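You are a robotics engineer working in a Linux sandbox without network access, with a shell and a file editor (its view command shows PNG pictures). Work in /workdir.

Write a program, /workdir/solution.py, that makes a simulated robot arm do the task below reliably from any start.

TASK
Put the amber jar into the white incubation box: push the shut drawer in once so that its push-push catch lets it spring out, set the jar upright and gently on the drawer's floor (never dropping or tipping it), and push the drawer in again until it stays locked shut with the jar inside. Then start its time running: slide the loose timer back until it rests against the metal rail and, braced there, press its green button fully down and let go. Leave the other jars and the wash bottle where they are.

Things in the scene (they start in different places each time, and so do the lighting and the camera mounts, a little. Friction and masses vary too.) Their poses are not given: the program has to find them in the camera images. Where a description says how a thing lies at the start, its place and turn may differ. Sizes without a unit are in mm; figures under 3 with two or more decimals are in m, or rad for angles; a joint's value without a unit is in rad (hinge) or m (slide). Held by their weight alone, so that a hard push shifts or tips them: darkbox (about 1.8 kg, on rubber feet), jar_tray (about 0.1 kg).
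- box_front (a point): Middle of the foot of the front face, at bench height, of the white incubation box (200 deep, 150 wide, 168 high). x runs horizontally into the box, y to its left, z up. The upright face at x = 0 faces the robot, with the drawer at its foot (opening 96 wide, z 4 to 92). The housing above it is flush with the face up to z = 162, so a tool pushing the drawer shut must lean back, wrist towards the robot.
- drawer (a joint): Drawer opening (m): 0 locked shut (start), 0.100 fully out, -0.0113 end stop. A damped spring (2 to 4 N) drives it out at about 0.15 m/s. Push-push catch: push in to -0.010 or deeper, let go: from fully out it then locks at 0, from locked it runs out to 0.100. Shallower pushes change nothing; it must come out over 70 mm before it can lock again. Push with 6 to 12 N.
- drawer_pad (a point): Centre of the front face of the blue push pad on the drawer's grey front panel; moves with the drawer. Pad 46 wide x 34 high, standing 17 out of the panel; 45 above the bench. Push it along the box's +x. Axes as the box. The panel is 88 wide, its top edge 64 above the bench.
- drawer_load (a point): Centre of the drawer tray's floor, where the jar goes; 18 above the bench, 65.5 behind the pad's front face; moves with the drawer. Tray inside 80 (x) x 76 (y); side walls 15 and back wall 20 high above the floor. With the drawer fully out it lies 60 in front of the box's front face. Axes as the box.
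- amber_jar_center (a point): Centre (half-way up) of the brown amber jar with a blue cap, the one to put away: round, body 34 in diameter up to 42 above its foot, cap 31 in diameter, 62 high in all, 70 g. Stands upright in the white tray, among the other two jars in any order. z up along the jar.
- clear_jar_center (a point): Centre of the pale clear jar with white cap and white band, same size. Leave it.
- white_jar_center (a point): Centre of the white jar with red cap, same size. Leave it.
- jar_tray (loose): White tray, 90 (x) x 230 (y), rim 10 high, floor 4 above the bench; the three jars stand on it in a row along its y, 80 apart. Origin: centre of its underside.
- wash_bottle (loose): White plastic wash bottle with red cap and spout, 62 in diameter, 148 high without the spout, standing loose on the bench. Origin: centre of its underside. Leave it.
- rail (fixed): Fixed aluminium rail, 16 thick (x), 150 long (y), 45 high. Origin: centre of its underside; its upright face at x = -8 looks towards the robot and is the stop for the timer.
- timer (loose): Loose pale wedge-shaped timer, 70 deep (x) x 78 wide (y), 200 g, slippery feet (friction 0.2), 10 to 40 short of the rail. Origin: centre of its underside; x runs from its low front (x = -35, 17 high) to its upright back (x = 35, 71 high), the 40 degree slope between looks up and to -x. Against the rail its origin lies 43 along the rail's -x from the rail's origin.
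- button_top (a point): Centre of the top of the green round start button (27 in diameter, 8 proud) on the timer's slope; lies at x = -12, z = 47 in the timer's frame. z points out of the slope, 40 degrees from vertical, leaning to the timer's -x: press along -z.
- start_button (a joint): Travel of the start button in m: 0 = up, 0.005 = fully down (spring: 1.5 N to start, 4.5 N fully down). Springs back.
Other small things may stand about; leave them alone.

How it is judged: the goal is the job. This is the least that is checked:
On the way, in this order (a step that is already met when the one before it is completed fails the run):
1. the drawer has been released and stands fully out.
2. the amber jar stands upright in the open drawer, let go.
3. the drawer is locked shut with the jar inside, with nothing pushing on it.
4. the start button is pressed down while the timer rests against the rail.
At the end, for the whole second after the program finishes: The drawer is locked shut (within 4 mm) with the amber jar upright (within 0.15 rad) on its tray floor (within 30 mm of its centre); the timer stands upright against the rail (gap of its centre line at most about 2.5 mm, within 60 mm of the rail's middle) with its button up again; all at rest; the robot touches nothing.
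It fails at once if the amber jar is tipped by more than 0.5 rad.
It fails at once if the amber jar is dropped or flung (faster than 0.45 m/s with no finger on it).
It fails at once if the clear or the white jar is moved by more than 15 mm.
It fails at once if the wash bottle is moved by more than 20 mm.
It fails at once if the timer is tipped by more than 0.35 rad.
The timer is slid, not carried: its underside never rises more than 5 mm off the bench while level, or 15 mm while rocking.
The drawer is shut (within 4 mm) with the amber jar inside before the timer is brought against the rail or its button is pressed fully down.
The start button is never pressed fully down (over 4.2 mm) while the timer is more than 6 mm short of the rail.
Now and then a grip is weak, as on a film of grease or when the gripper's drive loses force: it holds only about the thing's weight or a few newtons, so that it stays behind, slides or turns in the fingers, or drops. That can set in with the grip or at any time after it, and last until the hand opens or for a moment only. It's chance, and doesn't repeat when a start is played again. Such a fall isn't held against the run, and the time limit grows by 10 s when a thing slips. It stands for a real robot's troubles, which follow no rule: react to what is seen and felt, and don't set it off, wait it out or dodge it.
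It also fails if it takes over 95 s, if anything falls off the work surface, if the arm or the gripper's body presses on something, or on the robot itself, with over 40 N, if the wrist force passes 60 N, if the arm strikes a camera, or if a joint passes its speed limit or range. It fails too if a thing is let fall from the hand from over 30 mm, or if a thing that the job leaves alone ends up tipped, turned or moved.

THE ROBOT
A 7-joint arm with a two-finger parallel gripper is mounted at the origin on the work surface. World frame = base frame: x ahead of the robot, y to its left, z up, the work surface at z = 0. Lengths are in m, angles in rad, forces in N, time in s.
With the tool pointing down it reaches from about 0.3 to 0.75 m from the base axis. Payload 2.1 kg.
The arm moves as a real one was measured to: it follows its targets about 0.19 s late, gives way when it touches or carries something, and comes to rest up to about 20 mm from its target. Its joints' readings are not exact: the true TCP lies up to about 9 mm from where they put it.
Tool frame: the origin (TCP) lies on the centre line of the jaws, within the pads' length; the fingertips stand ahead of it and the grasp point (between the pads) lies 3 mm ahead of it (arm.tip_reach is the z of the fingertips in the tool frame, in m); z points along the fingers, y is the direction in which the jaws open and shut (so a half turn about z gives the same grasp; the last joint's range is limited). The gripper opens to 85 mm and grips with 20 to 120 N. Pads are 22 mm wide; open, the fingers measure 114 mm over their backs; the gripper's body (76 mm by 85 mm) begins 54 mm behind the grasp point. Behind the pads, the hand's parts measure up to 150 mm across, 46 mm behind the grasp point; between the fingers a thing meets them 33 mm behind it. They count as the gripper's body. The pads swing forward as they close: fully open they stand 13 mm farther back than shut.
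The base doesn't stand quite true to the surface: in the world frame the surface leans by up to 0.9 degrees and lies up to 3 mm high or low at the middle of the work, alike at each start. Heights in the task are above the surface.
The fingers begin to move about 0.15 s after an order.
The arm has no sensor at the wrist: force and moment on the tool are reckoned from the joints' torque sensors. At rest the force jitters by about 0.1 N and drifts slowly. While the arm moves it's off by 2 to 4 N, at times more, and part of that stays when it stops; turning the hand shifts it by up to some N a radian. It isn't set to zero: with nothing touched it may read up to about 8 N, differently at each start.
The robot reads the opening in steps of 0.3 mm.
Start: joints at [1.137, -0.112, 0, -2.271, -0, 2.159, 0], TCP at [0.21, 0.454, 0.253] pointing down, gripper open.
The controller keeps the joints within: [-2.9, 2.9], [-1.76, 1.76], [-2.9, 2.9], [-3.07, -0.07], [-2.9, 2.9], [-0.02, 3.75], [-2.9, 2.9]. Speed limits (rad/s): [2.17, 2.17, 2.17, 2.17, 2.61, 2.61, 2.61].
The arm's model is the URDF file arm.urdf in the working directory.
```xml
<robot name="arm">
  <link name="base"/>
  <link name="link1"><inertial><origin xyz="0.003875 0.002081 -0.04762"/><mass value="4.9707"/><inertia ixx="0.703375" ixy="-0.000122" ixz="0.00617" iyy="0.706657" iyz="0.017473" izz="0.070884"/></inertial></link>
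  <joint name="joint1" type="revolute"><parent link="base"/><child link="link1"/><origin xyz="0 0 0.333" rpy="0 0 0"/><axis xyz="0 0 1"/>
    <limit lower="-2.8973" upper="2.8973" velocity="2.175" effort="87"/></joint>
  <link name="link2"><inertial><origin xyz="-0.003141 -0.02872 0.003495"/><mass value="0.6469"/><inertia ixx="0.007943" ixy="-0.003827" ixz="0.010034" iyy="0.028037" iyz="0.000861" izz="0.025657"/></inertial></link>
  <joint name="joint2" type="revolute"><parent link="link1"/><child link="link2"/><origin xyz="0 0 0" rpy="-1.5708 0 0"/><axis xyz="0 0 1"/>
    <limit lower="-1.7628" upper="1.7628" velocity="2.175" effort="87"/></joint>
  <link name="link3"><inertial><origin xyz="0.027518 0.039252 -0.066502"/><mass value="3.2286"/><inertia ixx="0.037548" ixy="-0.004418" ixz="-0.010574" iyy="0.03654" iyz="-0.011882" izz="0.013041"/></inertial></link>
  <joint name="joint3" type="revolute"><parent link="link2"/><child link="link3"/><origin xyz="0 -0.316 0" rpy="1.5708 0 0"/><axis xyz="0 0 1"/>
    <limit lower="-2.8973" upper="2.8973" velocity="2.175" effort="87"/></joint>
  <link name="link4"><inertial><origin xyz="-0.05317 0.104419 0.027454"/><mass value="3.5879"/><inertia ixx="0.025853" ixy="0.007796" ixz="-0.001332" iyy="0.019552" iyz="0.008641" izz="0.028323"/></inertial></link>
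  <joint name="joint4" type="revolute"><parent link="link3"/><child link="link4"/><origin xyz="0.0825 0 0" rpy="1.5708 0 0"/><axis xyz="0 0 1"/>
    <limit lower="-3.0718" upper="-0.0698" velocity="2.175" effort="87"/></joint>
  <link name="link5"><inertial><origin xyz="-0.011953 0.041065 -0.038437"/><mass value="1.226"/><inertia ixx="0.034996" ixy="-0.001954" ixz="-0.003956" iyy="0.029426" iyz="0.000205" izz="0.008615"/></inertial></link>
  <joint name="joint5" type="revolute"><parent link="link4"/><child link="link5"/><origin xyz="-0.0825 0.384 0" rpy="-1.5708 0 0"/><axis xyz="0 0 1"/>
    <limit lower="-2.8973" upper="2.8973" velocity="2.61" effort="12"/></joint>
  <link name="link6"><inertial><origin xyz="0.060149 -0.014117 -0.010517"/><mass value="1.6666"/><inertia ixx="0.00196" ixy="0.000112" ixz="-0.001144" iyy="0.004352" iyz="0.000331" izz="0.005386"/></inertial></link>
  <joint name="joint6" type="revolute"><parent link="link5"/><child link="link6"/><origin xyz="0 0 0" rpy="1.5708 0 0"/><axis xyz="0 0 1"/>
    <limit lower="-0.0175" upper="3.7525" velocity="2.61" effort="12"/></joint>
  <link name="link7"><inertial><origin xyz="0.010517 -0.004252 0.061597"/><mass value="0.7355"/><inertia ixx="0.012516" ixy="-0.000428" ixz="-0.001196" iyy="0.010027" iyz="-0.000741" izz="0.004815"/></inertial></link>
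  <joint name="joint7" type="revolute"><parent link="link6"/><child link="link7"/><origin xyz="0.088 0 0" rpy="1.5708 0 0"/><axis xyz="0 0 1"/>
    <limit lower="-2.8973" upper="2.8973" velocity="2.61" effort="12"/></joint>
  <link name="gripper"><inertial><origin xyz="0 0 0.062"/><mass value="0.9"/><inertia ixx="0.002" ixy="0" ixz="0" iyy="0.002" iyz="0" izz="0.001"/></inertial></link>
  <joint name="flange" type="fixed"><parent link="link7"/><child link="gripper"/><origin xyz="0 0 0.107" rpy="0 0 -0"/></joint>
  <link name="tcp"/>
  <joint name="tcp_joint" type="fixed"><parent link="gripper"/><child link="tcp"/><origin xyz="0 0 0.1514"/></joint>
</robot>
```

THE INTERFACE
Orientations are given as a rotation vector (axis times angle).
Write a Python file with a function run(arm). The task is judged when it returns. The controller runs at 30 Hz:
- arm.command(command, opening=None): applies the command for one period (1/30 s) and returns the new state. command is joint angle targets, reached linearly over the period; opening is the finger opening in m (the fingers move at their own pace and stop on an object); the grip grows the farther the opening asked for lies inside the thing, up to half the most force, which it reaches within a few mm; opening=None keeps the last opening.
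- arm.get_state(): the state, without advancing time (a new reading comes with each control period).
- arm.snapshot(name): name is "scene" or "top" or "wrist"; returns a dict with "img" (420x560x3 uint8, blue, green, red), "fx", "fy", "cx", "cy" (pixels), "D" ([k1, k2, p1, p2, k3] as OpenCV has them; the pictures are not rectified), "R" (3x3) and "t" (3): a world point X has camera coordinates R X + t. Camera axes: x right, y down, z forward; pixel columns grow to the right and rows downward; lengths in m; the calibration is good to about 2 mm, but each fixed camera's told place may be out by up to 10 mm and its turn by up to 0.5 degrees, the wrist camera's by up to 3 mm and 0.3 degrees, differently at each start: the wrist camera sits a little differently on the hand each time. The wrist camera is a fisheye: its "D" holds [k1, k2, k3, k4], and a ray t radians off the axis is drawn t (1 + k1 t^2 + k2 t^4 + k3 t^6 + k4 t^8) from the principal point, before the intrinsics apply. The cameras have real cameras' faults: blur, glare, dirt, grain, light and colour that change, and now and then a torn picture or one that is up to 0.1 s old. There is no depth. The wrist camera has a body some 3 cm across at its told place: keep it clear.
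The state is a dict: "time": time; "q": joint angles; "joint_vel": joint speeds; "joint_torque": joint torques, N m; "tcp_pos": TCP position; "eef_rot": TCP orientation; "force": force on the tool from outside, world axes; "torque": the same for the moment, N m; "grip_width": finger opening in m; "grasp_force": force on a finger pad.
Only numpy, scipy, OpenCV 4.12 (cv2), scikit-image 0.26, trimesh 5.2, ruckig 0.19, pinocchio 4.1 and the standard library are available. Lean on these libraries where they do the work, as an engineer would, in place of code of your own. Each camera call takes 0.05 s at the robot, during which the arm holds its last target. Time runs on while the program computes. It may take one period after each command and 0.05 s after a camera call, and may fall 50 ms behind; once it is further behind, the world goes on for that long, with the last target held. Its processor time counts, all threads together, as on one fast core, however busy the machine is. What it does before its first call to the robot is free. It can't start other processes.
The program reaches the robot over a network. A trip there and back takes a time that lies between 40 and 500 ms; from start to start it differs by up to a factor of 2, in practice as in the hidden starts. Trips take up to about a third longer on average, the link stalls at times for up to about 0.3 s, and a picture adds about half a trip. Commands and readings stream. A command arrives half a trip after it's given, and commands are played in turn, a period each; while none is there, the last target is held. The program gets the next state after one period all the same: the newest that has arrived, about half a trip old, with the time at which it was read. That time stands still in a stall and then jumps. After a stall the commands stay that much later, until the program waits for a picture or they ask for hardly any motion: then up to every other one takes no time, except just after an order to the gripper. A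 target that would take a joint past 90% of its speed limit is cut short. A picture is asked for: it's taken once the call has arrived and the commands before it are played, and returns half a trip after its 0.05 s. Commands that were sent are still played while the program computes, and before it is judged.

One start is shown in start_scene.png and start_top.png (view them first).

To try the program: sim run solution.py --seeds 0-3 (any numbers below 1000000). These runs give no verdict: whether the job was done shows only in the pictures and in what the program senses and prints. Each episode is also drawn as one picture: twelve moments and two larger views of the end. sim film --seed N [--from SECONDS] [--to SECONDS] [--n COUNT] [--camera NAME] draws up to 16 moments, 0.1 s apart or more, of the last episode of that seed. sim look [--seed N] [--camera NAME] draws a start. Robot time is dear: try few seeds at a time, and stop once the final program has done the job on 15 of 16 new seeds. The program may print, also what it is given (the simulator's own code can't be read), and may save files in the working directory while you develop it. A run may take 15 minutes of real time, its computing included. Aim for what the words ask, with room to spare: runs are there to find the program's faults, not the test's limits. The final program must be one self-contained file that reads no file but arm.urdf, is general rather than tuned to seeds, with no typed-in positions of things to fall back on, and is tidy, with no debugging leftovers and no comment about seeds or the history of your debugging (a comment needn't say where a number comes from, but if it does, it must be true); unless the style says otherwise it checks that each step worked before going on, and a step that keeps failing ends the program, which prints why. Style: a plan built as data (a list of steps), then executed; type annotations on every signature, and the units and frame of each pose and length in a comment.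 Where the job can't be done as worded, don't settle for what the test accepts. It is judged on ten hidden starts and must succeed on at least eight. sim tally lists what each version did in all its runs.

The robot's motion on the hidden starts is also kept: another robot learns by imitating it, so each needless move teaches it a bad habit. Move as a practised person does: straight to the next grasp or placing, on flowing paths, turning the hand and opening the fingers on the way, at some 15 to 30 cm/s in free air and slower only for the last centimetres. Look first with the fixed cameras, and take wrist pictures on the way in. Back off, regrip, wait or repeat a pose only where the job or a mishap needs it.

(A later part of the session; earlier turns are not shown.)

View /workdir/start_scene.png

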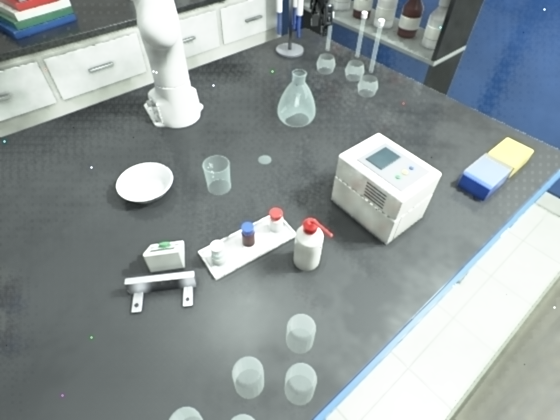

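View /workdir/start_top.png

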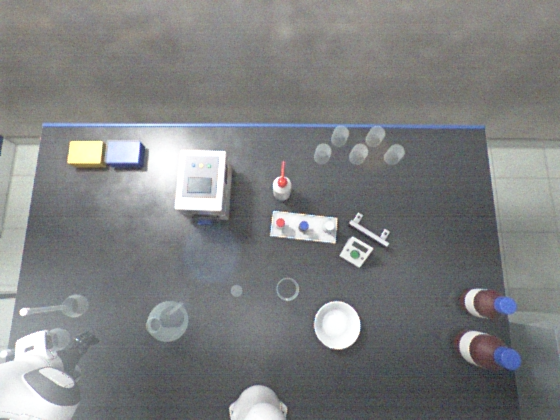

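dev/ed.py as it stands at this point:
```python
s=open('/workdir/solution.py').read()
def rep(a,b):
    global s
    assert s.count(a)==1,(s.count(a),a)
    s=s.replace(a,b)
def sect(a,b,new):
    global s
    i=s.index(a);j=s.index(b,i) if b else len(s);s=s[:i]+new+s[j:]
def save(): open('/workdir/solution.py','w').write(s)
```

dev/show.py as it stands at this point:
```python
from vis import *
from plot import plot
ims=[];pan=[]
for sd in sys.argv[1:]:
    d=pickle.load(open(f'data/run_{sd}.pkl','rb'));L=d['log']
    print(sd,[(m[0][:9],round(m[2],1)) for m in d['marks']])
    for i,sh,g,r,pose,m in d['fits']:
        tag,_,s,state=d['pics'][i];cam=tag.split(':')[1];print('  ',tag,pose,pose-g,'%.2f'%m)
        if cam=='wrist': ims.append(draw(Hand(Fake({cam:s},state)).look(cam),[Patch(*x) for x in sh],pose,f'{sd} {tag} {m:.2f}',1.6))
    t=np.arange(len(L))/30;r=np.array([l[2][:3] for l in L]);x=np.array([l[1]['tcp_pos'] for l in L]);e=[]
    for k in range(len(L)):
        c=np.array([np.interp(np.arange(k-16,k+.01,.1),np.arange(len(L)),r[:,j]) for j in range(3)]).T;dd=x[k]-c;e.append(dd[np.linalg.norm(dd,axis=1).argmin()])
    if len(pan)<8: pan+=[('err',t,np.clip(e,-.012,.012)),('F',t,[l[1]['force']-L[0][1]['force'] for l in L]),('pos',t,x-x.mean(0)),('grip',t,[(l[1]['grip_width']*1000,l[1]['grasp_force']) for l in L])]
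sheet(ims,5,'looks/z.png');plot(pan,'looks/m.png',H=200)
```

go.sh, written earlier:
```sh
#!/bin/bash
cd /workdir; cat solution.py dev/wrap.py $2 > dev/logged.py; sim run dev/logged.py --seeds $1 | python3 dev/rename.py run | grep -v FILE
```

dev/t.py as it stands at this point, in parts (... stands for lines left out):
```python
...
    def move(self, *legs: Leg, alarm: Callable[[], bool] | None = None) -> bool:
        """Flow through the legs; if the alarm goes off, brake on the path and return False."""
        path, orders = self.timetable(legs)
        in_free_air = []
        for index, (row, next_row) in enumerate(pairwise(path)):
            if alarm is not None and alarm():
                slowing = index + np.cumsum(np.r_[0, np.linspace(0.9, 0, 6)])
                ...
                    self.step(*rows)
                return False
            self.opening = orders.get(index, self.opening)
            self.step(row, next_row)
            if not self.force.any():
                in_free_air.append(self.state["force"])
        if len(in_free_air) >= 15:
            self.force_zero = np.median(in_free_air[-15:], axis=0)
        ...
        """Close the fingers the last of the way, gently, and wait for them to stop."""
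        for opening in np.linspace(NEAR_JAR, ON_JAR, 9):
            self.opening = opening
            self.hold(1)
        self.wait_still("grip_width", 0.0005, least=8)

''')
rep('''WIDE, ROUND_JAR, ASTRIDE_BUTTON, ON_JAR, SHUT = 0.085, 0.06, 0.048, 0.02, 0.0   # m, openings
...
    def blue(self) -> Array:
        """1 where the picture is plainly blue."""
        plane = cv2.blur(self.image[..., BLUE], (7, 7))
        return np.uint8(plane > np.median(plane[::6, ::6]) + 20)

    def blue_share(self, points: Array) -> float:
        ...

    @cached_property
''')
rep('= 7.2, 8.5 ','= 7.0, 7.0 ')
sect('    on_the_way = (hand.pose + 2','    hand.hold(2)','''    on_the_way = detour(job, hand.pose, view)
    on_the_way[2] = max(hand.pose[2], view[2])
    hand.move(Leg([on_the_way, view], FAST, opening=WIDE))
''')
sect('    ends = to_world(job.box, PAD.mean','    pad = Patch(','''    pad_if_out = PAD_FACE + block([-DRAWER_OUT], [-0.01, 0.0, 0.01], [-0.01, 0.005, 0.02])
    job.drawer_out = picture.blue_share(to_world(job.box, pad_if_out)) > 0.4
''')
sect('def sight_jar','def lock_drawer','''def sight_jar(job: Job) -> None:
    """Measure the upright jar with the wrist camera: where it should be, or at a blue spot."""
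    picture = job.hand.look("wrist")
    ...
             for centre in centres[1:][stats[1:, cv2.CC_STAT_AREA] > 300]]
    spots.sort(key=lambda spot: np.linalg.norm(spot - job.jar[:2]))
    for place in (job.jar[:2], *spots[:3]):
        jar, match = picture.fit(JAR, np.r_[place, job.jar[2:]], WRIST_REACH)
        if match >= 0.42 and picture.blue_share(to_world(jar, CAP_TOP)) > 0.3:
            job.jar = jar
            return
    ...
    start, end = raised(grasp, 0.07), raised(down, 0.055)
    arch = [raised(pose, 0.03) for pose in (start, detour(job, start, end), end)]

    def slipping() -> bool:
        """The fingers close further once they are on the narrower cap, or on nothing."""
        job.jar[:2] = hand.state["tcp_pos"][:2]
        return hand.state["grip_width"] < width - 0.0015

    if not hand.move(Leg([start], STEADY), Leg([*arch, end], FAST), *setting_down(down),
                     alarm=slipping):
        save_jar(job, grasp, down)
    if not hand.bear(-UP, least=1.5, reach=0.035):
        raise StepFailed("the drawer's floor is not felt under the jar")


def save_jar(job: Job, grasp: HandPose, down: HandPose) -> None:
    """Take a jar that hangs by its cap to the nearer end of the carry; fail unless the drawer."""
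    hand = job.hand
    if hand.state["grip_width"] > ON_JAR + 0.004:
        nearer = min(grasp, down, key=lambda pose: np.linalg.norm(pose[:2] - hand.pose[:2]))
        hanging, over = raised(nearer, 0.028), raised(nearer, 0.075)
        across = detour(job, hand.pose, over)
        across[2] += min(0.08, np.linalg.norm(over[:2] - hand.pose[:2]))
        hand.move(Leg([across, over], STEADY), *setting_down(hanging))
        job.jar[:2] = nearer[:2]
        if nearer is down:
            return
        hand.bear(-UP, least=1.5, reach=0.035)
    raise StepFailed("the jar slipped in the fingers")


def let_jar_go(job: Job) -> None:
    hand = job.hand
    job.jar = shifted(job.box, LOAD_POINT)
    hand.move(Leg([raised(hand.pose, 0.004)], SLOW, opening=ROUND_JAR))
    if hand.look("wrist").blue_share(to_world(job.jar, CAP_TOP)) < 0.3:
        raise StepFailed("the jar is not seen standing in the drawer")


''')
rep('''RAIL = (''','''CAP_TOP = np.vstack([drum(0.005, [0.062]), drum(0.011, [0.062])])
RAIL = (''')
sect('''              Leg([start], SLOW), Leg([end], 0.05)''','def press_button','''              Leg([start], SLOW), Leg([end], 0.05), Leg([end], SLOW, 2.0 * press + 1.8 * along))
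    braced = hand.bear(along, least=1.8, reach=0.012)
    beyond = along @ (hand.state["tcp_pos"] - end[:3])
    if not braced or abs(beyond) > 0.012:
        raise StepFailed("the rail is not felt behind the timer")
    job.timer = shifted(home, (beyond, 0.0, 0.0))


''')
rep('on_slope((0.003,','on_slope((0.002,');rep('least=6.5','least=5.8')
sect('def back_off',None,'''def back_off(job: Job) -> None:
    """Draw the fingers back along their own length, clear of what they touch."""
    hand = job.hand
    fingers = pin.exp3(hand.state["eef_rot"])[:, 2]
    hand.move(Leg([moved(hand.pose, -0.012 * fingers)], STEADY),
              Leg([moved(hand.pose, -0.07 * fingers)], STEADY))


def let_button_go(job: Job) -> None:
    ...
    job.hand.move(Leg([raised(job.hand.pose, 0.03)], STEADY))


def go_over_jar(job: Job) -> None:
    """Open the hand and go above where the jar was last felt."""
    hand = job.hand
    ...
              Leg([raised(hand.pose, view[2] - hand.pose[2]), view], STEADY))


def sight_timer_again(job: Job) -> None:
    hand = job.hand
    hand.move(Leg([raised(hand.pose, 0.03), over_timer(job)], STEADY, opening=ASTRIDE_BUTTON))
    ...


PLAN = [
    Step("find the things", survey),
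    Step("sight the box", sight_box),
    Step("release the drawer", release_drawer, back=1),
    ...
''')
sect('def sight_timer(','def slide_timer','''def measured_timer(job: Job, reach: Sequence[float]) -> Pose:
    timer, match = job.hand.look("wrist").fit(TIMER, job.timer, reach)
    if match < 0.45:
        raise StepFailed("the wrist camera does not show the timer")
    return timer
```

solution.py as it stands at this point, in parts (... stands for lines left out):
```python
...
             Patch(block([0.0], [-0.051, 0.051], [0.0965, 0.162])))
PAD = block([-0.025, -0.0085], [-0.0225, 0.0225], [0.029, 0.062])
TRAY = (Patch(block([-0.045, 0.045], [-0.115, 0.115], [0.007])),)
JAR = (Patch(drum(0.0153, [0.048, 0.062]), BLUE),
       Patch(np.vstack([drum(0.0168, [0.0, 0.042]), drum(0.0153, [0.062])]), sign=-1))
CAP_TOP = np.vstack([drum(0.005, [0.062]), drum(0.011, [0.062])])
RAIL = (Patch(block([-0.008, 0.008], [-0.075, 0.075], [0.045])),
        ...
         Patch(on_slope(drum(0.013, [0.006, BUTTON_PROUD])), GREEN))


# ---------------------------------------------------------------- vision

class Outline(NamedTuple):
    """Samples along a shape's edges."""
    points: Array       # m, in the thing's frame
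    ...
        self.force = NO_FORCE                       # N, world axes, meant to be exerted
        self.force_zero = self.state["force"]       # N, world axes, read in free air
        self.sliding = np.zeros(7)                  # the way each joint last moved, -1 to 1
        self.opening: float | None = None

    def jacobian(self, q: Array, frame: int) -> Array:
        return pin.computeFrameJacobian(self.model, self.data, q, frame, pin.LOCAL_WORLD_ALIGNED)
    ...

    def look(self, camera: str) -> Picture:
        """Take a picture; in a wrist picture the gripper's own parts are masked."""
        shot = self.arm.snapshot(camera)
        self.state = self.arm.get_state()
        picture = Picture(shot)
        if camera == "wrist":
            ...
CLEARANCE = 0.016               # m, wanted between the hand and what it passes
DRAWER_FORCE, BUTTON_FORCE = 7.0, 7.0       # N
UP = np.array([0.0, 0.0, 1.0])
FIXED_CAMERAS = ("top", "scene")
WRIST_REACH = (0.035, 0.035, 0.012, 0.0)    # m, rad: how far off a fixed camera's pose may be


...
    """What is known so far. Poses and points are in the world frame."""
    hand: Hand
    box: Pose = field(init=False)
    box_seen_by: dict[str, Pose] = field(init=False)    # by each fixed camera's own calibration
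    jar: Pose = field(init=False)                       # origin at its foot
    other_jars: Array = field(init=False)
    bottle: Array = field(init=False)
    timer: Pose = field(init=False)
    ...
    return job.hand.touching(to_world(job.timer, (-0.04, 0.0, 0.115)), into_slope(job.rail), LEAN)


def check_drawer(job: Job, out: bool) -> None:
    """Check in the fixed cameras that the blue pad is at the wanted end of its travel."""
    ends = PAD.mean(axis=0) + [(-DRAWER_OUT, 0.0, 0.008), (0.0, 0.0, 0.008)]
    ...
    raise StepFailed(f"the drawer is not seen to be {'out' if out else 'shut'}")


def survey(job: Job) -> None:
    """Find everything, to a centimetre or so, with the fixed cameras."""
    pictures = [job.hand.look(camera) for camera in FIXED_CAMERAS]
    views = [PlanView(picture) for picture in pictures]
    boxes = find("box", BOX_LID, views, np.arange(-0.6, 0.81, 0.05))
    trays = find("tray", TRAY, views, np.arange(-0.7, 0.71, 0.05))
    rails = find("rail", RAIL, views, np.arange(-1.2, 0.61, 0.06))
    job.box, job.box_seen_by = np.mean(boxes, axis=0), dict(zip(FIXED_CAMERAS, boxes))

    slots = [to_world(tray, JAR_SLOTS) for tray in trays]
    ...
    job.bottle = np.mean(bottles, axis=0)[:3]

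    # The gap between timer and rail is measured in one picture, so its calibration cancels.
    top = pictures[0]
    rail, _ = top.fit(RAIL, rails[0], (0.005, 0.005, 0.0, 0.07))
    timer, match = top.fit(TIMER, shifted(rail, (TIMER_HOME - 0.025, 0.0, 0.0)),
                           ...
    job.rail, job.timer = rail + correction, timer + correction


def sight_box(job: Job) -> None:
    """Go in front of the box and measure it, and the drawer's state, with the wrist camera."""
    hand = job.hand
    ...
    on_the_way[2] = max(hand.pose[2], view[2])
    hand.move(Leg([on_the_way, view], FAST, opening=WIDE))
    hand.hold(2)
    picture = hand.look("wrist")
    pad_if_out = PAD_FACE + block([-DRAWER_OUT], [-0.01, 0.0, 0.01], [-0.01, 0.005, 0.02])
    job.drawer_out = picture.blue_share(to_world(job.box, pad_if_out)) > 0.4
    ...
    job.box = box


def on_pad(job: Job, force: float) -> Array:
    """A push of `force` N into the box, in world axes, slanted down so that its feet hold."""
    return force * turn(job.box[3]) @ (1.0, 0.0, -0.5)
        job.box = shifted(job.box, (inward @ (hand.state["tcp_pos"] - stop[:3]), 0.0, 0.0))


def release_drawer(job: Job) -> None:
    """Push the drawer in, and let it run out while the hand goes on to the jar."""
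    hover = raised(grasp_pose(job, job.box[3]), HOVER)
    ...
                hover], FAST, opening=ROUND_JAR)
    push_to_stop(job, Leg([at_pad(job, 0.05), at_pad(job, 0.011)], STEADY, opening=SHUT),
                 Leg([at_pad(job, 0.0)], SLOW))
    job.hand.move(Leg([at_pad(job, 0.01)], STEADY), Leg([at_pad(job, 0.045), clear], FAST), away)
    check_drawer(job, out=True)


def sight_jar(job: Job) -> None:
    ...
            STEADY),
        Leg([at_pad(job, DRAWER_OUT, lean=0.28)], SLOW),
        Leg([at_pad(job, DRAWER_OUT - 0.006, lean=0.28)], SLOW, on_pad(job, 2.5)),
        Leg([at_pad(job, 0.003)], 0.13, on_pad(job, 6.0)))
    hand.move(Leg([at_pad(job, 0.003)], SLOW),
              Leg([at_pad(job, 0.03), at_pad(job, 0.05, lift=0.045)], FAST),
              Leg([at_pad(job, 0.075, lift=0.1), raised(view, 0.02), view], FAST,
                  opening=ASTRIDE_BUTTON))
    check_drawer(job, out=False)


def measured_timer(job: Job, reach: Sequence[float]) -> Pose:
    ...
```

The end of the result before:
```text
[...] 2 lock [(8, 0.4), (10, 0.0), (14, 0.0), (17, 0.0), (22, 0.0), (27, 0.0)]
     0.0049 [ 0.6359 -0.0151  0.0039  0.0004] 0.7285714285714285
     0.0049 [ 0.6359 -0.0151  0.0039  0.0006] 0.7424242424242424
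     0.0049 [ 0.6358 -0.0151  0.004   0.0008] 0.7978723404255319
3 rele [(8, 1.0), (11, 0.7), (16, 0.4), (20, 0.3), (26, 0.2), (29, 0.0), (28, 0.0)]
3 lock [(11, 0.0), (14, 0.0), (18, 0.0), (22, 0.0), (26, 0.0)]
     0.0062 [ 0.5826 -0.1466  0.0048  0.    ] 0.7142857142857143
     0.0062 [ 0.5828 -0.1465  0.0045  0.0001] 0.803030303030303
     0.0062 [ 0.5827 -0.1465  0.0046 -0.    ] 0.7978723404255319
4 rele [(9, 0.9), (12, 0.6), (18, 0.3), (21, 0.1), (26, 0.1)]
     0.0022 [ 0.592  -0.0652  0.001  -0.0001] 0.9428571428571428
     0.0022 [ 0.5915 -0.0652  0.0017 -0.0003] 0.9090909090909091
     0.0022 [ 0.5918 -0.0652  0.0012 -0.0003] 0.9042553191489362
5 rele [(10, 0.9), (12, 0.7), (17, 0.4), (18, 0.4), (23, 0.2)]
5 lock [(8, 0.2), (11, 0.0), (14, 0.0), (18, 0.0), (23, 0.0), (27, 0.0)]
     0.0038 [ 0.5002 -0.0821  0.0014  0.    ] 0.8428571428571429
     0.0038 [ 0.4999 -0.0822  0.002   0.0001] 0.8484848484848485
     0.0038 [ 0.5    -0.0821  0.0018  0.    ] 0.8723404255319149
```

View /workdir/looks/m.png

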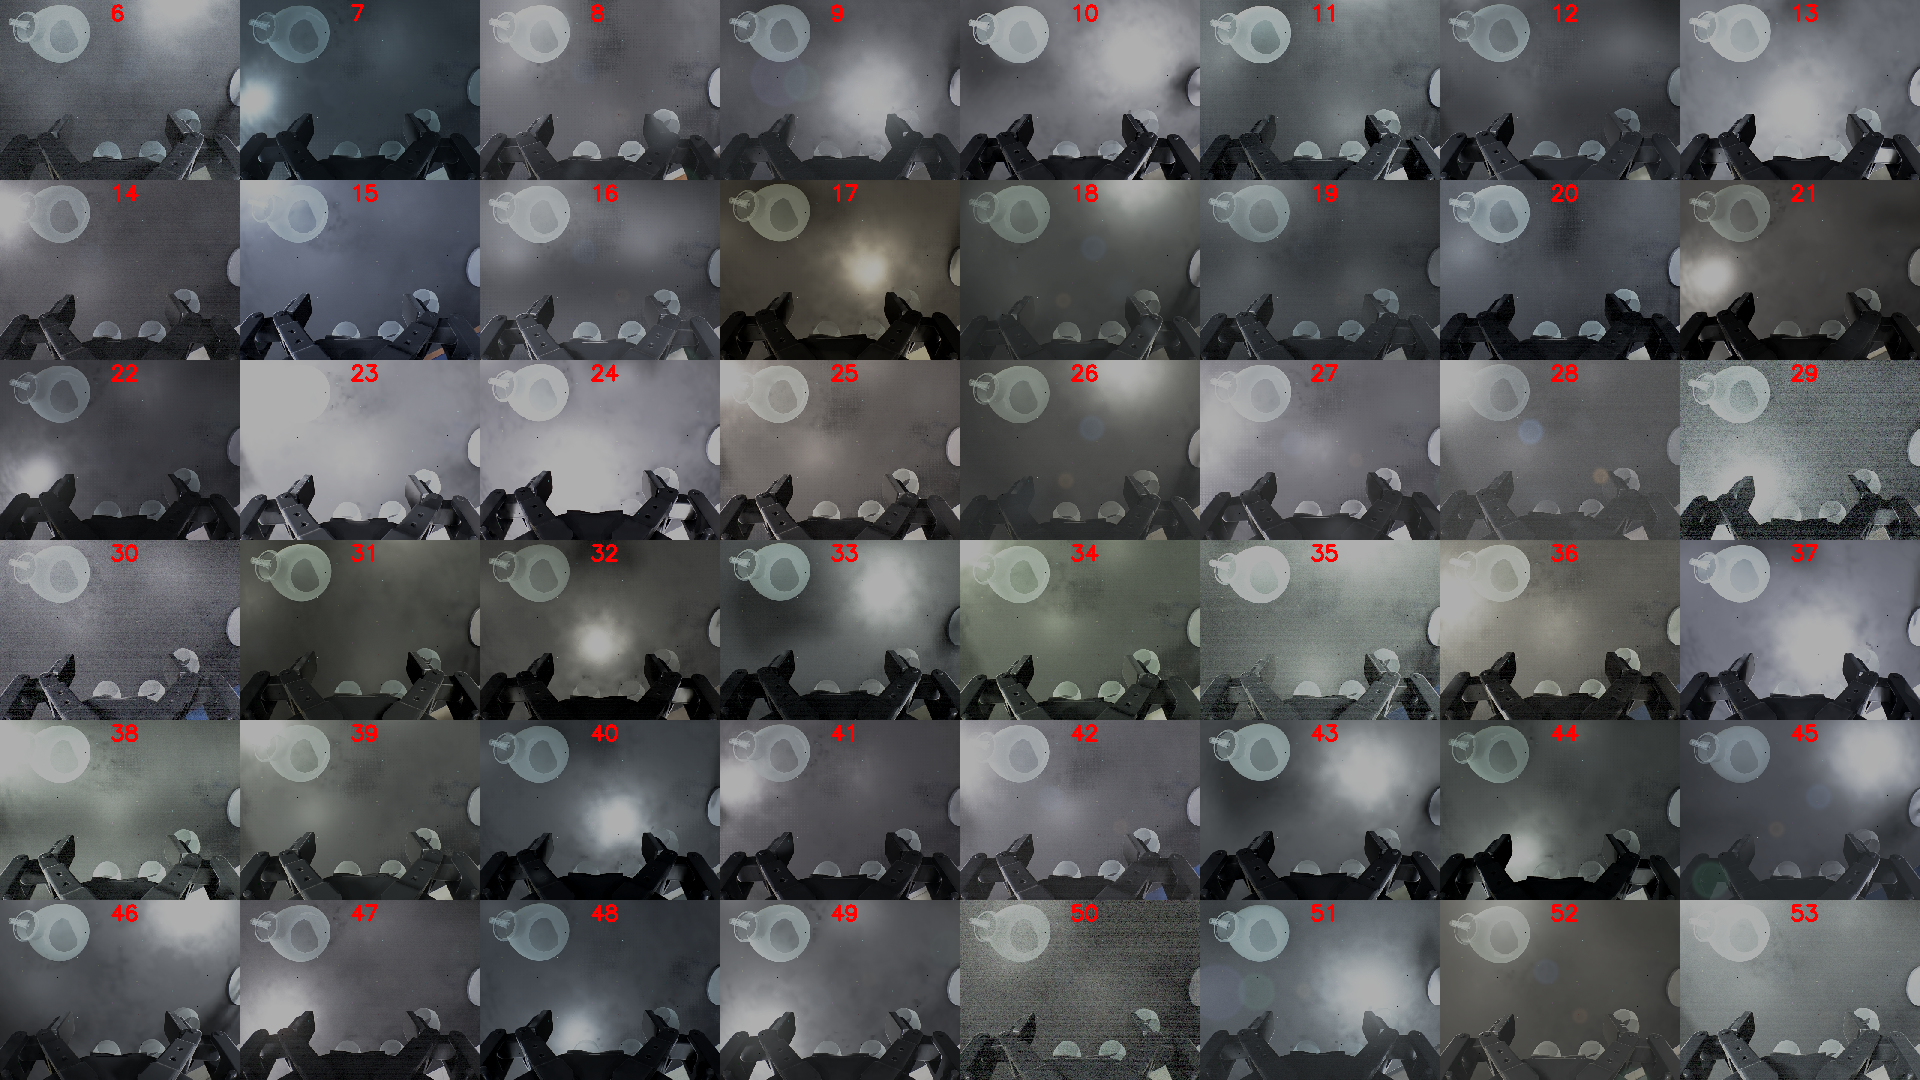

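```bash
cd /workdir; cat > dev/t.py <<'E'
from ed import *
rep('''JAR = (Patch(drum(0.0153, [0.048, 0.062]), BLUE),
''','''JAR = (Patch(drum(0.0153, [0.062]), BLUE), Patch(drum(0.0153, [0.048, 0.062]), BLUE),
''')
rep('np.median(plane[::6, ::6]) + 20','np.median(plane[::6, ::6]) + 15')
rep('''        in_free_air = []
''','''        self.trace, in_free_air = [], []
''')
rep('''            self.step(row, next_row)
''','''            self.step(row, next_row)
            self.trace.append(self.state)
''')
rep('''        self.opening: float | None = None
''','''        self.opening: float | None = None           # m
        self.trace: list[dict[str, Any]] = []       # the states read during the last move
''')
rep('= 7.0, 7.0 ','= 6.8, 7.0 ')
rep('''    box_seen_by: dict[str, Pose] = field(init=False)    # by each fixed camera's own calibration
    jar: Pose = field(init=False)                       # origin at its foot
''','''    box_from_top: Pose = field(init=False)      # by the top camera's own calibration
    jar: Pose = field(init=False)               # origin at its foot
''')
rep('''FIXED_CAMERAS = ("top", "scene")
''','')
sect('def check_drawer','def survey','')
rep('for camera in FIXED_CAMERAS]','for camera in ("top", "scene")]')
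rep('job.box, job.box_seen_by = np.mean(boxes, axis=0), dict(zip(FIXED_CAMERAS, boxes))','job.box, job.box_from_top = np.mean(boxes, axis=0), boxes[0]')
sect('    top = pictures[0]','def sight_box','''    sightings = []
    for picture, guess in zip(pictures, rails):
        rail, _ = picture.fit(RAIL, guess, (0.005, 0.005, 0.0, 0.07))
        timer, match = picture.fit(TIMER, shifted(rail, (TIMER_HOME - 0.025, 0.0, 0.0)),
                                   (0.025, 0.04, 0.0, 0.21))
        sightings.append((match, rail, timer))
        if match >= 0.7:
            break
    match, rail, timer = max(sightings, key=lambda sighting: sighting[0])
    if match < 0.25:
        raise StepFailed("the fixed cameras do not show the timer")
    correction = np.r_[(np.mean(rails, axis=0) - rail)[:3], 0.0]
    job.rail, job.timer = rail + correction, timer + correction


''')
sect('    pad_if_out = ','def on_pad','''    shut = picture.fit(box_with_drawer(0.0), job.box, WRIST_REACH)
    out = picture.fit(box_with_drawer(DRAWER_OUT), job.box, (0.012, 0.012, 0.005, 0.0))
    box, match = max(shut, out, key=lambda sighting: sighting[1])
    if match < 0.3:
        raise StepFailed("the wrist camera does not show the box's front")
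    job.jar[2] += box[2] - job.box[2]       # the bench's height is now better known
    job.box, job.drawer_out = box, out[1] > shut[1]


''')
rep('''

# ---------------------------------------------------------------- vision''','''

def box_with_drawer(opening: float) -> Shape:
    """The box's front at a drawer opening (m); the pad, its surest mark, counts twice."""
    pad = Patch(PAD - (opening, 0.0, 0.0), BLUE)
    return (*BOX_FRONT, pad, pad)


# ---------------------------------------------------------------- vision''')
rep('''def release_drawer(''','''def drawer_runs_out(job: Job, *retreat: Leg) -> bool:
    """Retreat from the end stop: is the drawer felt to follow past its catch, or seen out?"""
    hand, inward, stop = job.hand, turn(job.box[3])[:, 0], job.hand.state["tcp_pos"]
    hand.move(*retreat)
    pressed = [state["grasp_force"] > 0.1 for state in hand.trace
               if inward @ (stop - state["tcp_pos"]) > 0.004 - DRAWER_STOP]
    if any(pressed):
        return True
    ends = PAD.mean(axis=0) + block([-DRAWER_OUT, 0.0], [0.0], [0.008])
    at_out, at_shut = hand.look("top").contrast(to_world(job.box_from_top, ends), BLUE)
    return at_out > max(15.0, at_shut)


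def release_drawer(''')
rep('''    job.hand.move(Leg([at_pad(job, 0.01)], STEADY), Leg([at_pad(job, 0.045), clear], FAST), away)
    check_drawer(job, out=True)
''','''    job.drawer_out = drawer_runs_out(job, Leg([at_pad(job, 0.01)], 0.11),
                                     Leg([at_pad(job, 0.045), clear], FAST), away)
    if not job.drawer_out:
        raise StepFailed("the drawer did not come out")
''')
rep('''    hand.move(Leg([at_pad(job, 0.003)], SLOW),
              Leg([at_pad(job, 0.03), at_pad(job, 0.05, lift=0.045)], FAST),
              Leg([at_pad(job, 0.075, lift=0.1), raised(view, 0.02), view], FAST,
                  opening=ASTRIDE_BUTTON))
    check_drawer(job, out=False)
''','''    job.drawer_out = drawer_runs_out(
        job, Leg([at_pad(job, 0.003)], SLOW),
        Leg([at_pad(job, 0.03), at_pad(job, 0.05, lift=0.045)], FAST),
        Leg([at_pad(job, 0.075, lift=0.1), raised(view, 0.02), view], FAST, opening=ASTRIDE_BUTTON))
    if job.drawer_out:
        raise StepFailed("the drawer came out again")
''')
rep('Leg([at_pad(job, 0.003)], 0.13, on_pad(job, 6.0))','Leg([at_pad(job, 0.005)], 0.13, on_pad(job, 5.8))')
rep('''    hand.hold(2)
    picture = hand.look("wrist")''','''    picture = hand.look("wrist")''')
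rep('''        shot = self.arm.snapshot(camera)
''','''        self.hold(1)
        shot = self.arm.snapshot(camera)
''')
rep('''np.r_[place, job.jar[2:]], WRIST_REACH)
        if match >= 0.42 and picture.blue_share(to_world(jar, CAP_TOP)) > 0.3:''','''np.r_[place, job.jar[2:]], (0.035, 0.035, 0.008, 0.0))
        if match >= (0.35 if picture.blue_share(to_world(jar, CAP_TOP)) > 0.3 else 0.55):''')
sect('    def slipping()','    if not hand.move(Leg([start]','''    def slipping() -> bool:
        """The fingers close further, on the cap or on nothing, or go slack as the lift begins."""
        job.jar[:2] = hand.state["tcp_pos"][:2]
        lifting = np.linalg.norm(hand.state["tcp_pos"] - grasp[:3]) < 0.08
        return (hand.state["grip_width"] < width - 0.0012
                or lifting and hand.state["grasp_force"] < WEAK_GRIP)

''')
rep('''UP = np''','''WEAK_GRIP = 8.0                             # N on a pad
UP = np''')
sect('def save_jar','def lock_drawer','''def save_jar(job: Job, grasp: HandPose, down: HandPose) -> None:
    """Rest a slipping jar at the nearer end of the carry; fail unless that is the drawer."""
    hand = job.hand

    def lost() -> bool:
        job.jar[:2] = hand.state["tcp_pos"][:2]
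        return hand.state["grip_width"] < ON_JAR + 0.004

    hand.wait_still("tcp_pos", 0.003, least=6)
    if hand.state["grip_width"] > ON_JAR + 0.004:
        nearer = min(grasp, down, key=lambda pose: np.linalg.norm(pose[:2] - hand.pose[:2]))
        way = np.linalg.norm(nearer[:2] - hand.pose[:2])
        hang = 0.028 if hand.state["grip_width"] < 0.0315 else 0.006    # m: by its cap, or its body
        over = raised(nearer, hang + min(0.012 + way, 0.055))
        across = [raised(detour(job, hand.pose, over), 0.06)] if way > 0.04 else []
        if hand.move(Leg([*across, over], STEADY), *setting_down(raised(nearer, hang)), alarm=lost):
            if nearer is down:
                return
            hand.bear(-UP, least=1.5, reach=hang)
    raise StepFailed("the jar slipped in the fingers")


def go_over_jar(job: Job) -> None:
    """Open the hand and go above where the jar was last felt."""
    hand = job.hand
    job.jar[2] = job.box[2] + LOAD_POINT[2] / 2     # it may be on the bench, tray or drawer
    view = np.r_[job.jar[:3] + (GRIP_HEIGHT + HOVER) * UP, 0.0, hand.pose[4]]
    hand.move(Leg([raised(hand.pose, 0.002)], SLOW / 5, opening=ROUND_JAR),
              Leg([raised(hand.pose, view[2] - hand.pose[2]), view], STEADY))


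def let_jar_go(job: Job) -> None:
    """Open the fingers and see that the cap stays where an upright jar has it."""
    hand, load = job.hand, shifted(job.box, LOAD_POINT)
    job.jar = load.copy()
    hand.move(Leg([raised(hand.pose, 0.004)], SLOW, opening=ROUND_JAR))
    if hand.look("wrist").blue_share(to_world(load, CAP_TOP)) < 0.3:
        go_over_jar(job)
        sight_jar(job)
        if np.linalg.norm(job.jar[:2] - load[:2]) > 0.02:
            raise StepFailed("the jar does not stand in the middle of the drawer")


''')
i=s.rindex('def go_over_jar') if False else None
import ed
i=ed.s.rindex('def go_over_jar');j=ed.s.index('def sight_timer_again');ed.s=ed.s[:i]+ed.s[j:]
rep('if match < 0.45:','if match < 0.35:')
save()
E
python3 dev/t.py; dev/go.sh 23,24,29,50;  python3 dev/show.py 23 24 29 50 | grep -v "find the things"
```

View /workdir/looks/z.png

```text
seed 23: ran (30.07 s, 0.49 s of it while the program computed)
  peaks (forces smoothed over 0.04 s; joint_speed as a share of its limit): {'wrist_N': 12.48, 'joint_speed': 0.43}
  printed:
       felt release the  7.8 sensed 8.5 pad 7.8 err [-1.4 -0.  -0.3]
       felt carry the ja 4.0 sensed 4.3 pad 119.9 err [-0.1  0.9  2.3]
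       felt lock the dra 8.3 sensed 10.5 pad 8.3 err [ 0.2 -0.9 -0.1]
       felt slide the ti 0.5 sensed -0.4 pad 0.5 err [ 3.9 -0.9 -0.4]
       felt slide the ti 5.1 sensed 5.1 pad 7.3 err [-1.   1.1 -0.5]
       felt press the st 12.4 sensed 13.2 pad 12.4 err [-0.   0.2 -0.4]
    Done: the jar is locked in the box and the timer is started.
seed 24: ran (27.42 s, 0.46 s of it while the program computed)
  peaks (forces smoothed over 0.04 s; joint_speed as a share of its limit): {'wrist_N': 13.31, 'joint_speed': 0.47}
  printed:
       felt release the  9.8 sensed 10.4 pad 9.8 err [-0.2 -0.5 -0.4]
       felt carry the ja 4.5 sensed 5.6 pad 119.9 err [0.1 0.8 1.5]
       felt lock the dra 10.7 sensed 12.4 pad 10.7 err [-0.  -1.1 -0.1]
       felt slide the ti 5.7 sensed 5.7 pad 5.8 err [ 0.4 -2.1  0.5]
       felt press the st 13.4 sensed 13.5 pad 13.4 err [-0.8 -0.9  0.6]
    Done: the jar is locked in the box and the timer is started.
seed 29: ran (27.9 s, 0.34 s of it while the program computed)
  peaks (forces smoothed over 0.04 s; joint_speed as a share of its limit): {'wrist_N': 14.07, 'joint_speed': 0.46}
  printed:
       felt release the  11.9 sensed 12.0 pad 11.9 err [-4.5  0.1 -0.2]
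       felt carry the ja 4.1 sensed 4.9 pad 119.7 err [0.1 1.  1.1]
       felt lock the dra 10.9 sensed 12.3 pad 10.9 err [-0.3 -0.8 -0.2]
       felt slide the ti 4.8 sensed 5.4 pad 4.8 err [ 1.7 -0.5 -0.7]
       felt press the st 11.6 sensed 11.6 pad 12.4 err [ 0.5  0.1 -0.3]
    Done: the jar is locked in the box and the timer is started.
seed 50: ran (28.24 s, 0.41 s of it while the program computed)
  peaks (forces smoothed over 0.04 s; joint_speed as a share of its limit): {'wrist_N': 12.77, 'joint_speed': 0.47}
  printed:
       felt release the  7.9 sensed 8.5 pad 7.9 err [-1.2 -0.6 -0.2]
       felt carry the ja 3.5 sensed 4.1 pad 119.7 err [0.  0.9 0.3]
       felt lock the dra 7.7 sensed 7.9 pad 7.7 err [ 0.4 -0.6  0.1]
       felt slide the ti 4.0 sensed 4.0 pad 4.4 err [ 2.1 -0.8 -0.2]
       felt press the st 12.7 sensed 12.8 pad 12.7 err [ 0.6  0.5 -0. ]
    Done: the jar is locked in the box and the timer is started.
seed 23 drawn, picture: /workdir/pics/film_44_23.png
seed 24 drawn, picture: /workdir/pics/film_44_24.png
seed 29 drawn, picture: /workdir/pics/film_44_29.png
seed 50 drawn, picture: /workdir/pics/film_44_50.png
4 run
23 [('find the ', 0.0), ('sight the', 0.4), ('release t', 2.9), ('sight the', 7.8), ('grip the ', 8.3), ('carry the', 9.9), ('let the j', 13.6), ('lock the ', 14.5), ('sight the', 21.8), ('slide the', 22.1), ('press the', 25.5), ('let the b', 27.2)]
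   sight the box:wrist [ 0.6465  0.2658  0.0034 -0.0918] [0.0105 0.0078 0.0034 0.0082] 0.61
Traceback (most recent call last):
  File "/workdir/dev/show.py", line 9, in <module>
    if cam=='wrist': ims.append(draw(Hand(Fake({cam:s},state)).look(cam),[Patch(*x) for x in sh],pose,f'{sd} {tag} {m:.2f}',1.6))
                                     ~~~~~~~~~~~~~~~~~~~~~~~~~~~~~~^^^^^
  File "/workdir/solution.py", line 509, in look
    self.hold(1)
    ~~~~~~~~~^^^
  File "/workdir/solution.py", line 420, in hold
    self.state = self.arm.command(self.target, self.opening)
                 ^^^^^^^^^^^^^^^^
AttributeError: 'Fake' object has no attribute 'command'
```

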